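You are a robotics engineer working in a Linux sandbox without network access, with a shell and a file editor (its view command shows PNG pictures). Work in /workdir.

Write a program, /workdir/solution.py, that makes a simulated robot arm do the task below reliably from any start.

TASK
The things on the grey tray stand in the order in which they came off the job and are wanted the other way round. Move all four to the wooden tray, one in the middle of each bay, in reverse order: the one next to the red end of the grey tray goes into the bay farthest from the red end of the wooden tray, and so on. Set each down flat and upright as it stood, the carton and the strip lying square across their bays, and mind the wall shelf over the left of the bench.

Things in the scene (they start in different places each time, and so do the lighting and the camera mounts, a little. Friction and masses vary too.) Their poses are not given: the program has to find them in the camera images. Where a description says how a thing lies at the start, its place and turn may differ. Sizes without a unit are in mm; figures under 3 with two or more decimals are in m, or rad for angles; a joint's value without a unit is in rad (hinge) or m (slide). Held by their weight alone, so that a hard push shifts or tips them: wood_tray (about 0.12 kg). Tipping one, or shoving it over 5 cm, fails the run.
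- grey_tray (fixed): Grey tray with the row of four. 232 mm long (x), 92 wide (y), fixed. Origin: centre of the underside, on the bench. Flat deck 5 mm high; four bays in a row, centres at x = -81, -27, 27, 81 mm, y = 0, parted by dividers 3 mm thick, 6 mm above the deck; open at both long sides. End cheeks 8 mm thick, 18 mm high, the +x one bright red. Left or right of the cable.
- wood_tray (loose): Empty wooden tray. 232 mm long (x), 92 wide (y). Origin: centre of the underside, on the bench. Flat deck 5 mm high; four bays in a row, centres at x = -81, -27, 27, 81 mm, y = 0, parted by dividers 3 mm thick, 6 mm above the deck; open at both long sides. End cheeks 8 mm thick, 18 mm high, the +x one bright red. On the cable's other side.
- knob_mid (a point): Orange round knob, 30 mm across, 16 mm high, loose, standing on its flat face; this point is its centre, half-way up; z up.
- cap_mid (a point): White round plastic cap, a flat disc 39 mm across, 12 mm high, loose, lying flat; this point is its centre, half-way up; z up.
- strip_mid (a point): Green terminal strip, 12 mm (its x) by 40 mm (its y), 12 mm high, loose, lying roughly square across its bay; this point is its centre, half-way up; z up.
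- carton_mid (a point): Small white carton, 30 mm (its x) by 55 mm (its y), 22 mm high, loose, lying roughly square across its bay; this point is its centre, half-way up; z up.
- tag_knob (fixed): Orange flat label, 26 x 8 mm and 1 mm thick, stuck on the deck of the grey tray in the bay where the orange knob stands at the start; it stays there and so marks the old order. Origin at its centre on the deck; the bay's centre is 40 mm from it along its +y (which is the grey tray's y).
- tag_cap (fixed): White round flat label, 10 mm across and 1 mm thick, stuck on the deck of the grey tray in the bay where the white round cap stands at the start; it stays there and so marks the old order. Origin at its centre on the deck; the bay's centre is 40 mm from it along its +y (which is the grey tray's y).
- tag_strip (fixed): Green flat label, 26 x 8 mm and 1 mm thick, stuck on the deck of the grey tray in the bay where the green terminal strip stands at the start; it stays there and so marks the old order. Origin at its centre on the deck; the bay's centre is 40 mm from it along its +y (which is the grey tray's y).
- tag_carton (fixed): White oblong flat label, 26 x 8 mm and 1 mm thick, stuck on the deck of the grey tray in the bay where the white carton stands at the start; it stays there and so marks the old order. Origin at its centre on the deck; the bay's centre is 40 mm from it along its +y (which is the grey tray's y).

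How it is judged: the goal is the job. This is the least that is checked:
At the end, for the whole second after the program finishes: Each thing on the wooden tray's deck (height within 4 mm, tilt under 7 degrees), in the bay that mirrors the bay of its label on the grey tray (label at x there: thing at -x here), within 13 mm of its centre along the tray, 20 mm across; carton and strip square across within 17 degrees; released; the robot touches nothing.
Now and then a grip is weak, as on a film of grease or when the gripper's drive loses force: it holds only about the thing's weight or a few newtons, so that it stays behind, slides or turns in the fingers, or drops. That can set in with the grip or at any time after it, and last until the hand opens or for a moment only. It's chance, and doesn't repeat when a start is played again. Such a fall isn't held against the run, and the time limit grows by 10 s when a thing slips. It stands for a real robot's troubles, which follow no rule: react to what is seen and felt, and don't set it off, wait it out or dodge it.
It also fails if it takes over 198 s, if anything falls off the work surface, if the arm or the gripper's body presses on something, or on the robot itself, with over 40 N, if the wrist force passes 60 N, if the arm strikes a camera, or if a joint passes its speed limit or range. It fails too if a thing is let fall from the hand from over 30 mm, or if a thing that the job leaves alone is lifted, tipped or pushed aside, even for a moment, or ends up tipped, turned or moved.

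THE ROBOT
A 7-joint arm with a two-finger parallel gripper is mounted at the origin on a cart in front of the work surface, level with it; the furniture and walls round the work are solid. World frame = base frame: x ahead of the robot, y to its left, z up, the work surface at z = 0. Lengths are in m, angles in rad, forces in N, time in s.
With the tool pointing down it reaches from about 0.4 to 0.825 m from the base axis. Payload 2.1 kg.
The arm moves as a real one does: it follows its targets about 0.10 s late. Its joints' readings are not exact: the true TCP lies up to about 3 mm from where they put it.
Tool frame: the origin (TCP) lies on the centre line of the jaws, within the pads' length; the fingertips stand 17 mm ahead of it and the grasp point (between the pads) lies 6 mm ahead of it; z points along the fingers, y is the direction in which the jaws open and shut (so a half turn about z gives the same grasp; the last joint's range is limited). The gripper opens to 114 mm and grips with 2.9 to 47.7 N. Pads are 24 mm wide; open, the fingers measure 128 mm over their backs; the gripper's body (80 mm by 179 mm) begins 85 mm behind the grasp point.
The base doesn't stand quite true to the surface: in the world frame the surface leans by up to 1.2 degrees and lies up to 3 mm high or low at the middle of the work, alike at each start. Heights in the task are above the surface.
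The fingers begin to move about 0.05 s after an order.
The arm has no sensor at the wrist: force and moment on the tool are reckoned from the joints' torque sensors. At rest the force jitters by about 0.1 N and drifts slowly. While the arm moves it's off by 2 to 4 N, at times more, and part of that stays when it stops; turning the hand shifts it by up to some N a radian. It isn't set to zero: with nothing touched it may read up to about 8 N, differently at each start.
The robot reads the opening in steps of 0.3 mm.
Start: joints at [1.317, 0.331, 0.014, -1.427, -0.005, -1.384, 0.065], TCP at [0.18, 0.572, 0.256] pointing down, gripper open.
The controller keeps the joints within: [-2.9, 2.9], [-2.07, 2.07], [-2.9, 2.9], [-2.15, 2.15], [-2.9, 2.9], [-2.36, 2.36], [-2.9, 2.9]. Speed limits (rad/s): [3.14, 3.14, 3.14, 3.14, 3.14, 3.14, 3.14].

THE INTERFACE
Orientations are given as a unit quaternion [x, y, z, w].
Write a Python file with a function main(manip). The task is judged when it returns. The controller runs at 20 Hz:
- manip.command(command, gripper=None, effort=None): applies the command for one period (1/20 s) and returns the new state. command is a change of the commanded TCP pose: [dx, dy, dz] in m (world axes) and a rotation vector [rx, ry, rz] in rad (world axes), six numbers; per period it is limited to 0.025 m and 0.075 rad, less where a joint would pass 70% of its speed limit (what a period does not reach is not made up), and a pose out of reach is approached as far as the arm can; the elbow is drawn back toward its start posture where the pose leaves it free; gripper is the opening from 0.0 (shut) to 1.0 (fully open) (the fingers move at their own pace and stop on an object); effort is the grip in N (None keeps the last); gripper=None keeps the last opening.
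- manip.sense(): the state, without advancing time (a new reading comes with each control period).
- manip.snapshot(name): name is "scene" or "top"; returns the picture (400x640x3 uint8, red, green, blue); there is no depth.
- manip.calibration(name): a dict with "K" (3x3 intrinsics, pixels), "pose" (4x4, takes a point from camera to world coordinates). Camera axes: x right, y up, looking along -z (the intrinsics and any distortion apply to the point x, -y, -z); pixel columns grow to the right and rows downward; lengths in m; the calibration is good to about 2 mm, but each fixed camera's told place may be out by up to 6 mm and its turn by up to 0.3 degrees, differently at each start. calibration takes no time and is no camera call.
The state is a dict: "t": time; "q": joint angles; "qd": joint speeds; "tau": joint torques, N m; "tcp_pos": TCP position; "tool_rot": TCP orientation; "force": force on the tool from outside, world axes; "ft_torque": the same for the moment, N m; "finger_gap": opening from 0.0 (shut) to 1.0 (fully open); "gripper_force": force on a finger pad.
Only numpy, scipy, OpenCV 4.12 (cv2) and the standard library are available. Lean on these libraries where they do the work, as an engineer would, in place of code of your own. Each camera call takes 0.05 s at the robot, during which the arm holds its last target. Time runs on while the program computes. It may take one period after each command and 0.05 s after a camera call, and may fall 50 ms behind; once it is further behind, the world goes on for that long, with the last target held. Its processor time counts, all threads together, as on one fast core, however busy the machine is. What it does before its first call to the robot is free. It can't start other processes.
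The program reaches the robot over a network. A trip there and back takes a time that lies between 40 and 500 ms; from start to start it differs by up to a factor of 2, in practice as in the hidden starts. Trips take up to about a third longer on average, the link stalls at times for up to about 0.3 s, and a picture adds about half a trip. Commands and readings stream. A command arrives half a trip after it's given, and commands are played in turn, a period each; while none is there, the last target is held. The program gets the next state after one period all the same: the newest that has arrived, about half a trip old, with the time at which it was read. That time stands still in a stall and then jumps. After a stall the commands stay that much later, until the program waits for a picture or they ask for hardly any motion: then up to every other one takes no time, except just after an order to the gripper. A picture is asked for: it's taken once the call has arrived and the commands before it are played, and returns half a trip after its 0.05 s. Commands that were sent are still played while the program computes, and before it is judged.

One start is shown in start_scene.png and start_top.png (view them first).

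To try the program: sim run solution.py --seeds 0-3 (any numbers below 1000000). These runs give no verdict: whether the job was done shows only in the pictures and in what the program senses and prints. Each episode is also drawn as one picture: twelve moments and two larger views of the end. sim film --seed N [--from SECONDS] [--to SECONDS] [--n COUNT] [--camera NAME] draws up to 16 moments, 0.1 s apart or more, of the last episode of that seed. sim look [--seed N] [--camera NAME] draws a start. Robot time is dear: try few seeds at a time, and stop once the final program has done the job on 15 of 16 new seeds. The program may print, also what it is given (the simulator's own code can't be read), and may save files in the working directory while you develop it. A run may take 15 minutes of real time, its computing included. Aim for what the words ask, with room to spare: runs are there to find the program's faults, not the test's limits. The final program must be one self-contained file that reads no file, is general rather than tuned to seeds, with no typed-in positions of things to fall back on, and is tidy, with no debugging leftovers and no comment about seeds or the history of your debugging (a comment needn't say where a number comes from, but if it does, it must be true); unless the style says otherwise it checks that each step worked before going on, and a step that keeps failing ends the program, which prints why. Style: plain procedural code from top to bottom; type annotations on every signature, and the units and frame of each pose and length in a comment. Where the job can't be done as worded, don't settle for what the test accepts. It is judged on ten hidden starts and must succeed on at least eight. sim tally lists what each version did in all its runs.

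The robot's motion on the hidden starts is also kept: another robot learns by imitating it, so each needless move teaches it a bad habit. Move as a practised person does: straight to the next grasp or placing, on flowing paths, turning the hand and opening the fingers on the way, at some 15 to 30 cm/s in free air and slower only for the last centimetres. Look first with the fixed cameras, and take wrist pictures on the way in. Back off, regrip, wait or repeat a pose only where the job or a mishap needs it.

View /workdir/start_scene.png

View /workdir/start_top.png

```bash
cd /workdir; ls -la; sim --help; sim run --help; sim look --help; sim film --help; python3 -V; nproc
```

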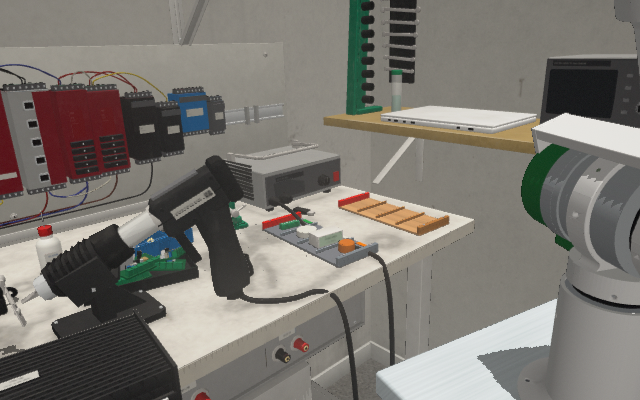

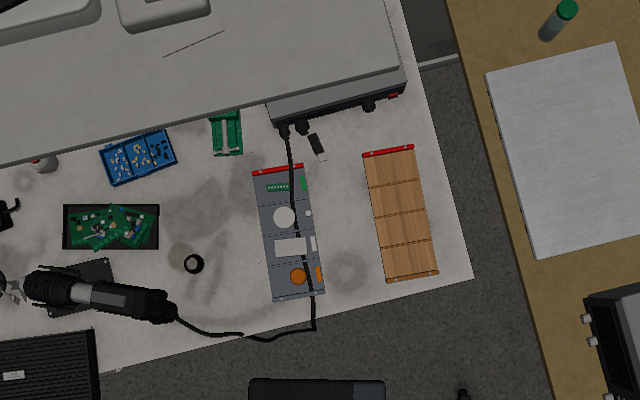

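```text
total 752
drwxr-xr-x  3 agent agent   4096 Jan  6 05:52 .
drwxr-xr-x 23 root  root    4096 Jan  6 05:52 ..
drwxr-xr-x  2 agent agent   4096 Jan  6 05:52 pics
-rw-r--r--  1 agent agent 364518 Jan  1  1970 start_scene.png
-rw-r--r--  1 agent agent 389191 Jan  1  1970 start_top.png
usage: sim [-h] {run,look,film,tally} ...

positional arguments:
  {run,look,film,tally}

options:
  -h, --help            show this help message and exit
usage: sim run [-h] [--seeds SEEDS] [--film] program

positional arguments:
  program

options:
  -h, --help     show this help message and exit
  --seeds SEEDS
  --film
usage: sim look [-h] [--seed SEED] [--camera CAMERA]

options:
  -h, --help       show this help message and exit
  --seed SEED
  --camera CAMERA
usage: sim film [-h] [--seed SEED] [--from START] [--to STOP] [--n N]
                [--camera CAMERA]

options:
  -h, --help       show this help message and exit
  --seed SEED
  --from START
  --to STOP
  --n N
  --camera CAMERA
Python 3.13.15
4
```

```bash
cd /workdir; mkdir -p dev; cat > dev/probe.py <<'E'
import numpy as np, cv2, pickle, time, os
def main(manip):
    s=manip.sense(); print(s)
    d={'s':s}
    for n in ('top','scene'):
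        d[n]=manip.snapshot(n); d[n+'_cal']=manip.calibration(n); print(n,d[n+'_cal'],manip.sense()['t'])
    k=0
    while os.path.exists(f'dev/p{k}.pkl'): k+=1
    pickle.dump(d,open(f'dev/p{k}.pkl','wb')); print(k,os.getcwd())
E
sim run dev/probe.py --seeds 0-1; ls -la . dev pics; sim look --seed 2; sim tally
```

```text
seed 0: ran (1.92 s)
  peaks (forces smoothed over 0.04 s; joint_speed as a share of its limit): {'wrist_N': 0.33, 'joint_speed': 0.01}
  printed:
    {'t': 0.0, 'q': array([ 1.31583387,  0.33473754,  0.01718373, -1.43146646, -0.00451746,
           -1.38026094,  0.06556767]), 'qd': array([-0.00875763,  0.00298588, -0.00083541, -0.00400396, -0.00344032,
           -0.00052861, -0.00142339]), 'tau': array([ 1.08603932e+00, -2.09386242e+01, -9.39115882e-02,  1.04608212e+01,
           -3.41508537e-03, -6.48459492e-01, -5.46085436e-02]), 'tcp_pos': array([0.17903255, 0.57241721, 0.25106607]), 'tool_rot': array([ 0.8058467 ,  0.592119  , -0.00223626,  0.00108796]), 'force': array([ 1.99649772,  1.73396218, -2.77021502]), 'ft_torque': array([ 0.22301899, -0.45472046, -0.12451428]), 'gripper_force': 0.0, 'finger_gap': 1.0000176149374669}
    top {'K': array([[776.3116022 ,   0.        , 323.34562061],
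           [  0.        , 776.3116022 , 207.29802286],
           [  0.        ,   0.        ,   1.        ]]), 'pose': array([[ 0.0026541 ,  0.9957706 , -0.09183612,  0.43933697],
           [-0.99997553,  0.00323733,  0.00620232, -0.00374293],
           [ 0.00647339,  0.09181741,  0.99575482,  1.35587037],
           [ 0.        ,  0.        ,  0.        ,  1.        ]])} 0.225
    scene {'K': array([[475.43838676,   0.        , 331.42680157],
           [  0.        , 475.43838676, 199.42038077],
           [  0.        ,   0.        ,   1.        ]]), 'pose': array([[-0.51073826,  0.24387084, -0.8244231 , -0.2198741 ],
           [-0.8593435 , -0.1737906 ,  0.48096317,  0.39067961],
           [-0.02598409,  0.95410892,  0.29833033,  0.31331797],
           [ 0.        ,  0.        ,  0.        ,  1.        ]])} 0.525
    1 /workdir
seed 1: ran (2.23 s)
  peaks (forces smoothed over 0.04 s; joint_speed as a share of its limit): {'wrist_N': 0.33, 'joint_speed': 0.01}
  printed:
    {'t': 0.0, 'q': array([ 1.31583525,  0.33473881,  0.0171818 , -1.43146783, -0.00451707,
           -1.38025728,  0.06556494]), 'qd': array([-0.00860148,  0.00338245,  0.00120189, -0.00308018, -0.00330628,
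           -0.00133916, -0.00111746]), 'tau': array([  0.64561455, -18.97937868,  -0.14847863,  11.3179915 ,
            -0.46391873,   0.58872882,  -0.05861304]), 'tcp_pos': array([0.17903278, 0.5724177 , 0.25106475]), 'tool_rot': array([ 0.80584605,  0.59211989, -0.00223581,  0.00108772]), 'force': array([-0.32287525, -3.15266547, -0.75479889]), 'ft_torque': array([-0.13208431,  0.03849612, -0.12486703]), 'gripper_force': 0.0, 'finger_gap': 1.0000176149374669}
    top {'K': array([[776.3116022 ,   0.        , 323.34562061],
           [  0.        , 776.3116022 , 207.29802286],
           [  0.        ,   0.        ,   1.        ]]), 'pose': array([[-0.01932347,  0.99754603, -0.06729423,  0.43913563],
           [-0.99976291, -0.01860308,  0.01131546, -0.01445483],
           [ 0.01003581,  0.06749693,  0.99766901,  1.35143668],
           [ 0.        ,  0.        ,  0.        ,  1.        ]])} 0.3083
    scene {'K': array([[475.43838676,   0.        , 331.42680157],
           [  0.        , 475.43838676, 199.42038077],
           [  0.        ,   0.        ,   1.        ]]), 'pose': array([[-0.48079536,  0.26269065, -0.8365581 , -0.20371641],
           [-0.87682496, -0.1480834 ,  0.45743774,  0.40907719],
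           [-0.00371575,  0.95344897,  0.30153153,  0.31598056],
           [ 0.        ,  0.        ,  0.        ,  1.        ]])} 0.7833
    0 /workdir
2 run
.:
total 756
drwxr-xr-x  4 agent agent   4096 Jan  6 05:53 .
drwxr-xr-x 23 root  root    4096 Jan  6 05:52 ..
drwxr-xr-x  2 agent agent   4096 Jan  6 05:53 dev
drwxr-xr-x  2 agent agent   4096 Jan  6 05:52 pics
-rw-r--r--  1 agent agent 364518 Jan  1  1970 start_scene.png
-rw-r--r--  1 agent agent 389191 Jan  1  1970 start_top.png

dev:
total 3020
drwxr-xr-x 2 agent agent    4096 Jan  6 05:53 .
drwxr-xr-x 4 agent agent    4096 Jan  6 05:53 ..
-rw-r--r-- 1 agent agent 1537447 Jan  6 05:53 p0.pkl
-rw-r--r-- 1 agent agent 1537447 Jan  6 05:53 p1.pkl
-rw-r--r-- 1 agent agent     363 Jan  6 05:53 probe.py

pics:
total 8
drwxr-xr-x 2 agent agent 4096 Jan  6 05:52 .
drwxr-xr-x 4 agent agent 4096 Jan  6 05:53 ..
picture: /workdir/pics/look_1.png
version 1, dev/probe.py: 2 runs, on seeds 0-1; peak wrist force 0 N, highest fall 0 mm, largest shift of a thing to be left alone 0 mm
The program as it stands hasn't run.
```

View /workdir/pics/look_1.png

```bash
cd /workdir; cat > dev/probe.py <<'E'
import numpy as np, cv2, pickle, time, os
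def main(manip):
    s=manip.sense()
    d={'s':s}
    for n in ('top','scene'):
        d[n]=manip.snapshot(n); d[n+'_cal']=manip.calibration(n)
    d['top2']=manip.snapshot('top')
    k='%.5f'%d['top_cal']['pose'][0,3]
    pickle.dump(d,open(f'dev/q{k}.pkl','wb')); print(k,manip.sense()['t'])
E
sim run dev/probe.py --seeds 0-11 | grep -v peaks; ls pics; python3 -c "import cv2,scipy,numpy;print(cv2.__version__,scipy.__version__,numpy.__version__)"; python3 -c "import matplotlib"
```

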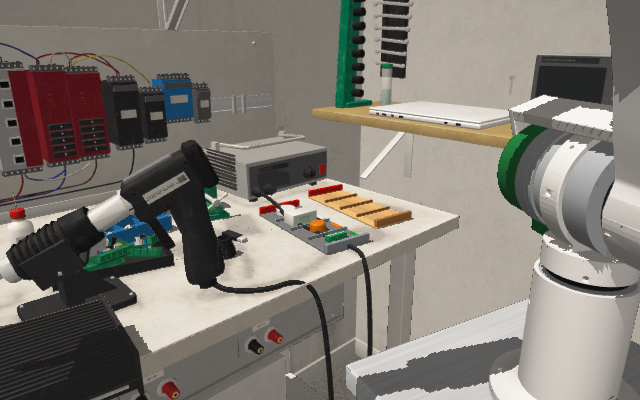

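```text
seed 0: ran (2.2 s)
  printed:
    0.43934 0.8083
seed 1: ran (2.7 s)
  printed:
    0.43914 1.25
seed 2: ran (2.5 s)
  printed:
    0.42526 1.075
seed 3: ran (2.71 s)
  printed:
    0.44054 1.2583
seed 4: ran (2.28 s)
  printed:
    0.44134 0.875
seed 5: ran (2.53 s)
  printed:
    0.41561 1.0833
seed 6: ran (2.45 s)
  printed:
    0.42339 0.95
seed 7: ran (2.74 s)
  printed:
    0.44047 1.275
seed 8: ran (2.26 s)
  printed:
    0.41452 0.875
seed 9: ran (2.46 s)
  printed:
    0.41323 1.0417
seed 10: ran (2.63 s)
  printed:
    0.42820 1.2
seed 11: ran (2.58 s)
  printed:
    0.41667 1.1667
12 run
look_1.png
4.12.0 1.16.1 2.3.5
Traceback (most recent call last):
  File "<string>", line 1, in <module>
    import matplotlib
ModuleNotFoundError: No module named 'matplotlib'
```

```bash
cd /workdir; i=0; for k in 0.43934 0.43914 0.42526 0.44054 0.44134 0.41561 0.42339 0.44047 0.41452 0.41323 0.42820 0.41667; do mv dev/q$k.pkl dev/s$i.pkl; i=$((i+1)); done; rm dev/p0.pkl dev/p1.pkl
cat > dev/u.py <<'E'
import numpy as np, cv2, pickle
def load(i): return pickle.load(open(f'/workdir/dev/s{i}.pkl','rb'))
def proj(cal,P):
    T=cal['pose'];K=cal['K']
    c=(np.asarray(P)-T[:3,3])@T[:3,:3]
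    c=c*[1,-1,-1]
    return (c[...,:2]/c[...,2:])*[K[0,0],K[1,1]]+K[:2,2]
def rect(img,cal,z,x0,x1,y0,y1,res):
    xs=np.arange(x1,x0,-res);ys=np.arange(y1,y0,-res)
    X,Y=np.meshgrid(xs,ys,indexing='ij')
    uv=proj(cal,np.stack([X,Y,X*0+z],-1)).astype(np.float32)
    return cv2.remap(img,uv[...,0],uv[...,1],cv2.INTER_CUBIC)
def save(n,im): cv2.imwrite('/workdir/pics/'+n,im[...,::-1])
E
cat > dev/v.py <<'E'
from u import *
ims=[rect(load(i)['top'],load(i)['top_cal'],0.005,0.3,0.74,-0.32,0.18,0.001) for i in range(12)]
save('m.png',np.vstack([np.hstack(ims[i*4:i*4+4]) for i in range(3)]))
ims=[cv2.resize(load(i)['scene'][140:300,230:470],None,fx=2,fy=2,interpolation=cv2.INTER_CUBIC) for i in range(12)]
save('m2.png',np.vstack([np.hstack(ims[i*4:i*4+4]) for i in range(3)]))
E
cd dev; python3 v.py
```

View /workdir/pics/m.png

View /workdir/pics/m2.png

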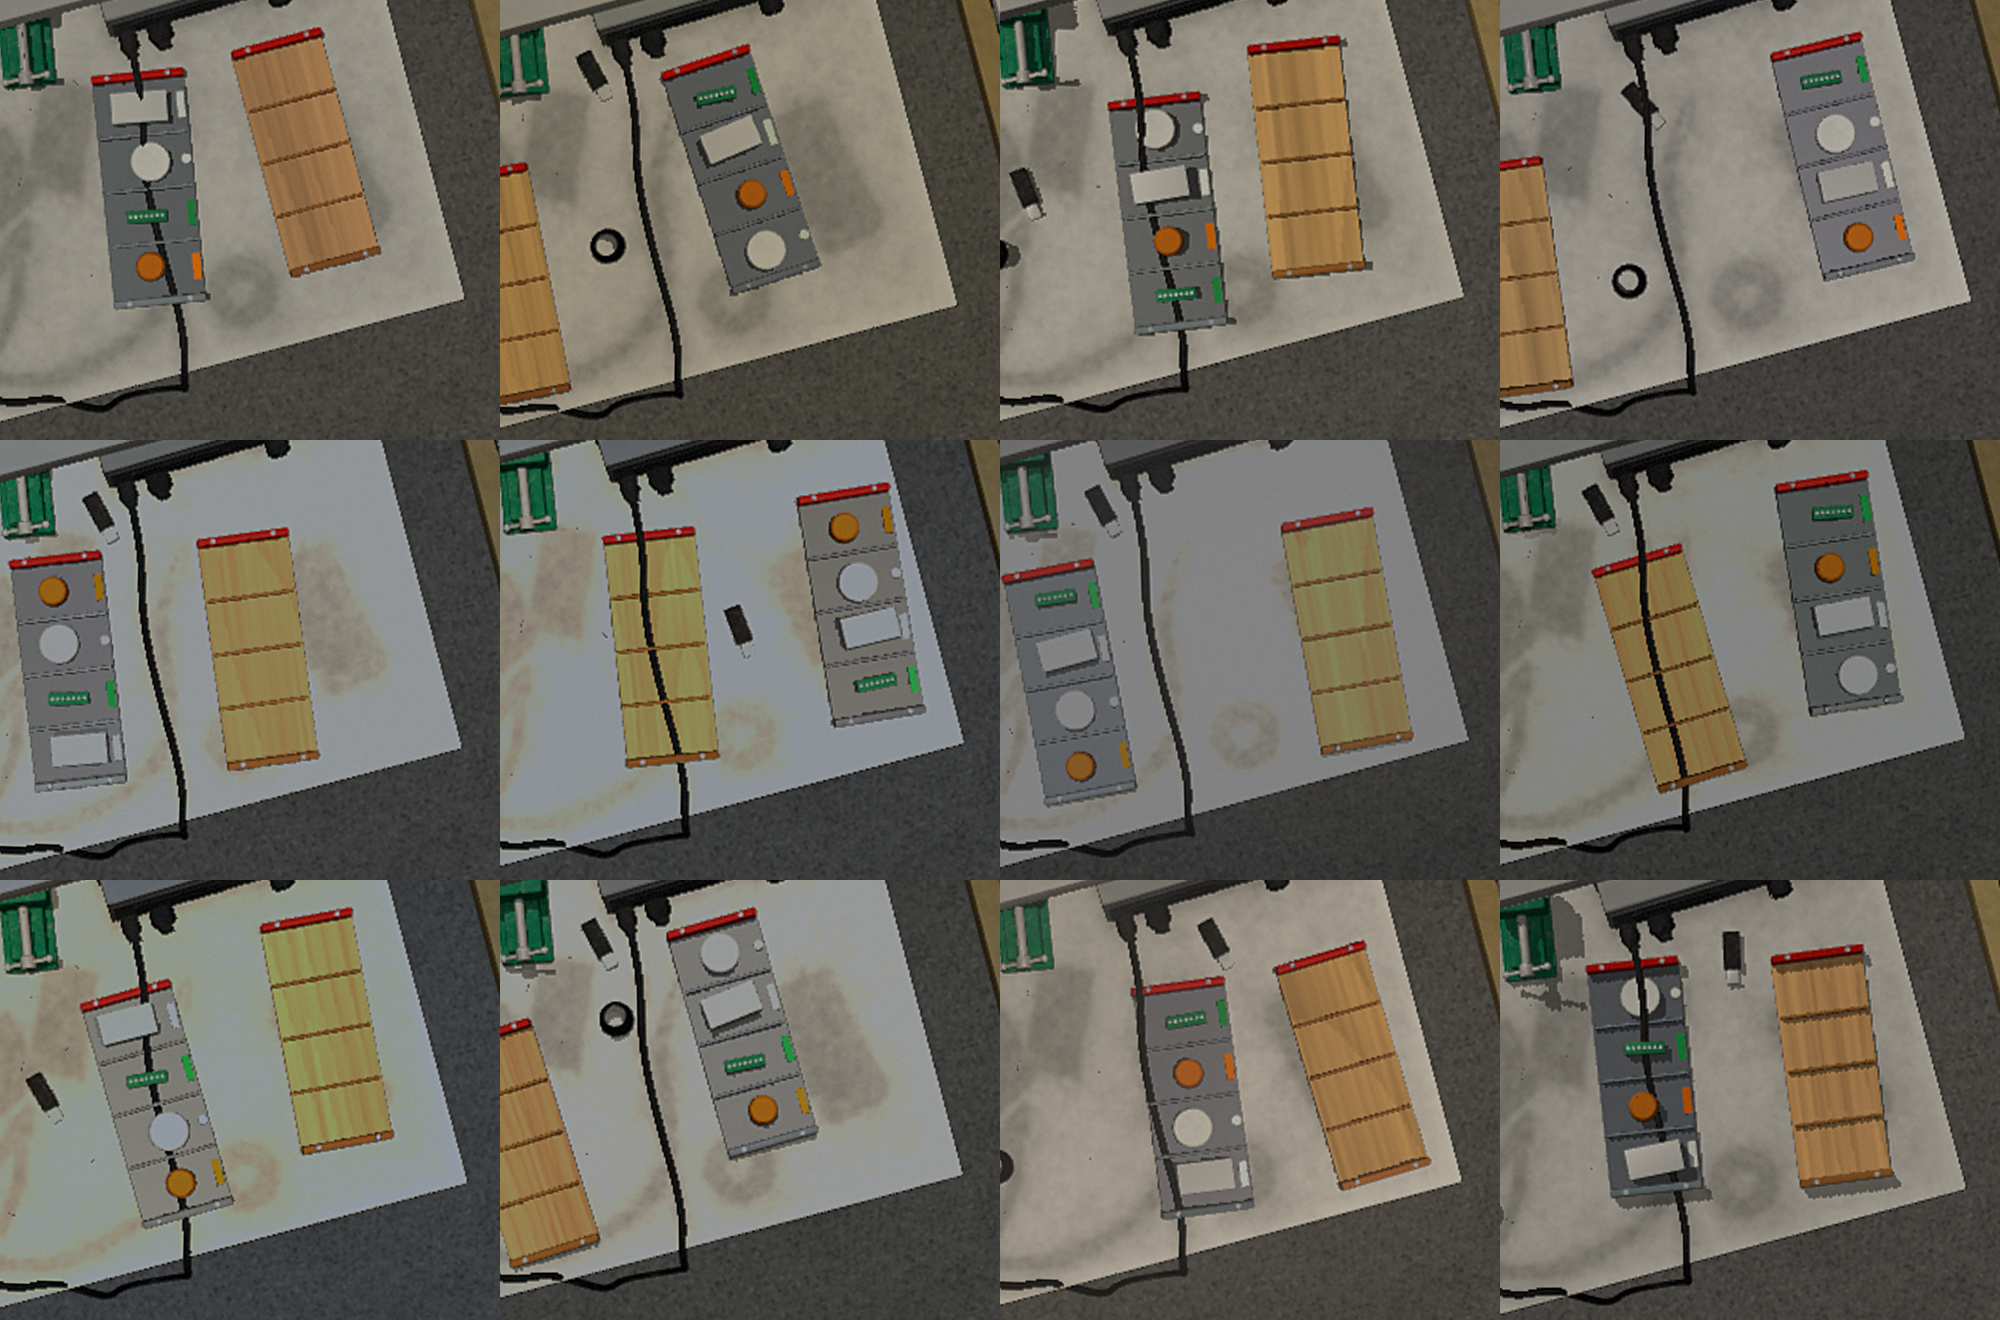

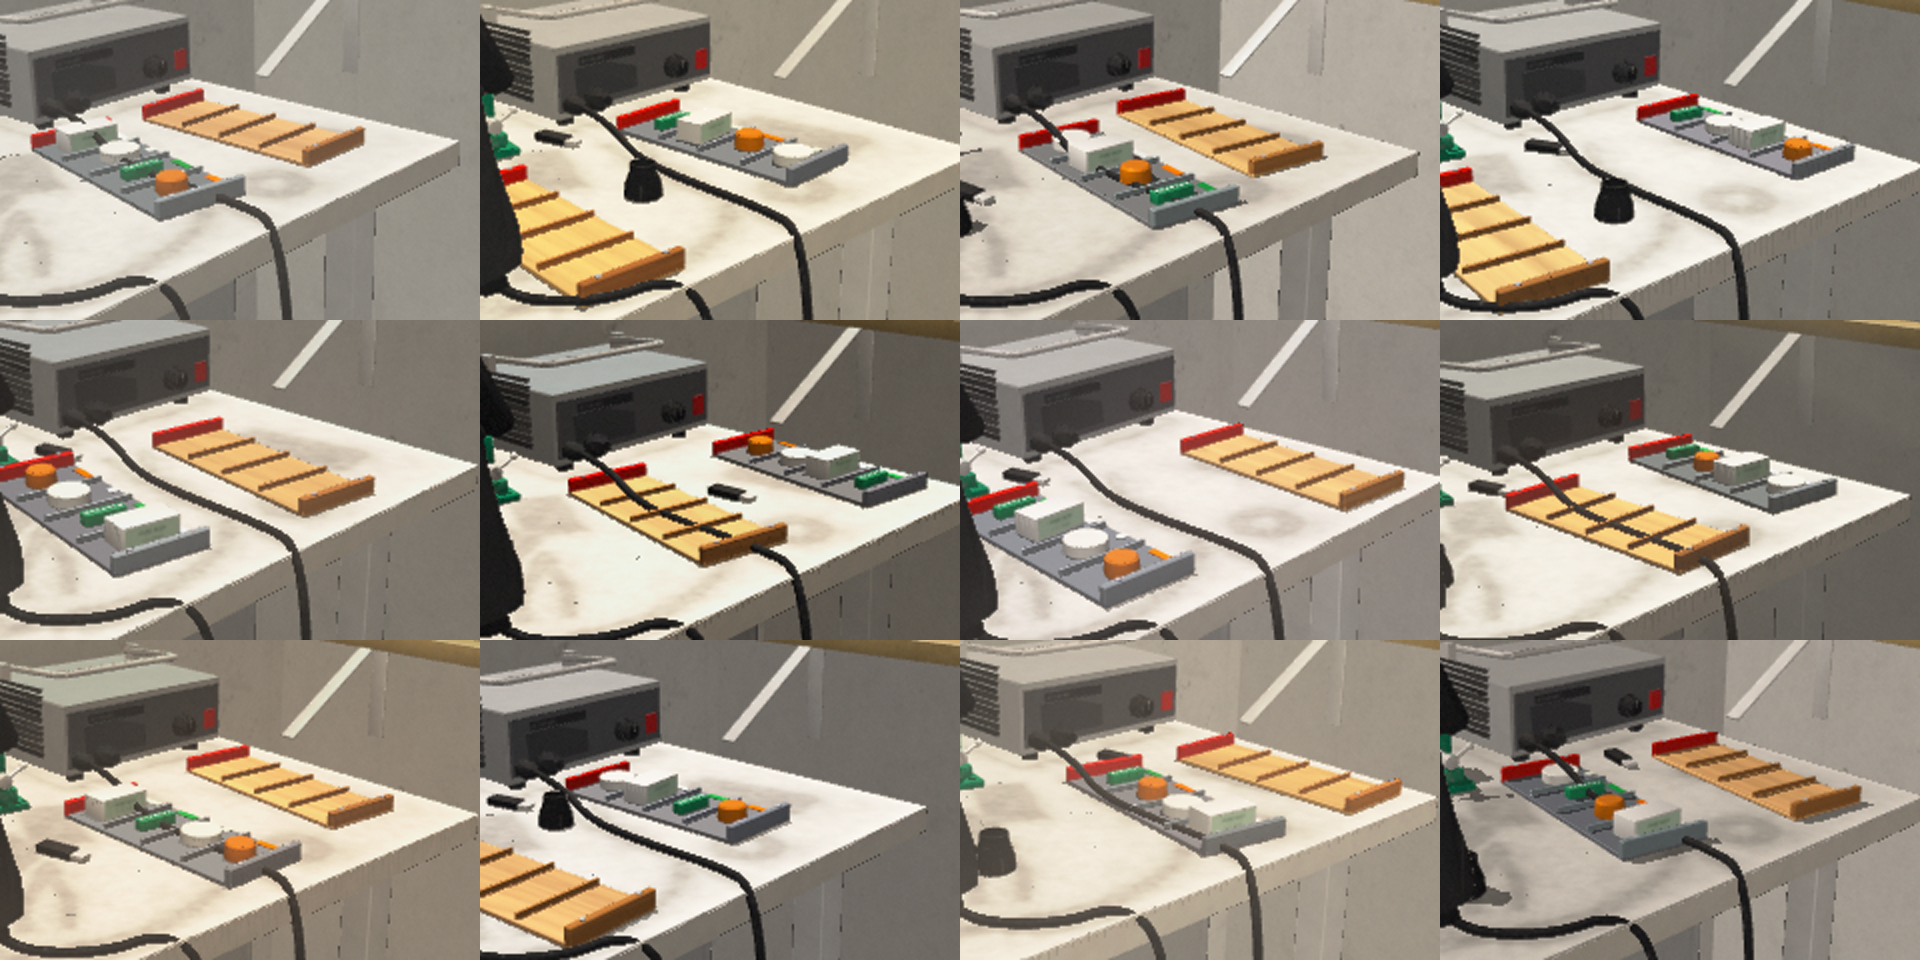

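```bash
cd /workdir; sim look --seed 1 --camera foo; sim film --seed 1 --n 2; cd dev; cat > v.py <<'E'
from u import *
d=load(1)
save('m.png',np.vstack([cv2.resize(d[n],None,fx=2.5,fy=2.5,interpolation=cv2.INTER_CUBIC) for n in ('top','scene')]))
for i in range(12):
    d=load(i); print(d['top_cal']['pose'][:3,3].round(3),d['scene_cal']['pose'][:3,3].round(3),d['top_cal']['K'][0], np.std(d['top'].astype(float)-d['top2'])/1.41)
E
python3 v.py
```

View /workdir/pics/m.png

```text
picture: /workdir/pics/part_0_1.png
[ 0.439 -0.004  1.356] [-0.22   0.391  0.313] [776.3116022    0.         323.34562061] 1.488782197860186
[ 0.439 -0.014  1.351] [-0.204  0.409  0.316] [776.3116022    0.         323.34562061] 1.524087180836081
[ 0.425 -0.022  1.38 ] [-0.225  0.39   0.322] [776.3116022    0.         323.34562061] 1.5018387936321704
[ 0.441 -0.022  1.375] [-0.215  0.402  0.326] [776.3116022    0.         323.34562061] 1.5516022767441493
[ 0.441 -0.016  1.348] [-0.209  0.413  0.338] [776.3116022    0.         323.34562061] 1.4945817014749754
[ 0.416 -0.016  1.378] [-0.213  0.418  0.314] [776.3116022    0.         323.34562061] 1.5362903006587891
[ 0.423 -0.035  1.379] [-0.202  0.419  0.339] [776.3116022    0.         323.34562061] 1.5494038046323013
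[ 0.44  -0.006  1.348] [-0.234  0.397  0.31 ] [776.3116022    0.         323.34562061] 1.6333623188997606
[ 0.415 -0.01   1.37 ] [-0.235  0.41   0.333] [776.3116022    0.         323.34562061] 1.5151098398558018
[ 0.413 -0.021  1.375] [-0.223  0.423  0.314] [776.3116022    0.         323.34562061] 1.5253889937045726
[ 0.428 -0.02   1.382] [-0.233  0.412  0.312] [776.3116022    0.         323.34562061] 1.4306645715636768
[ 0.417 -0.018  1.349] [-0.233  0.415  0.334] [776.3116022    0.         323.34562061] 1.5166581285872116
refused: cameras: scene, top
```

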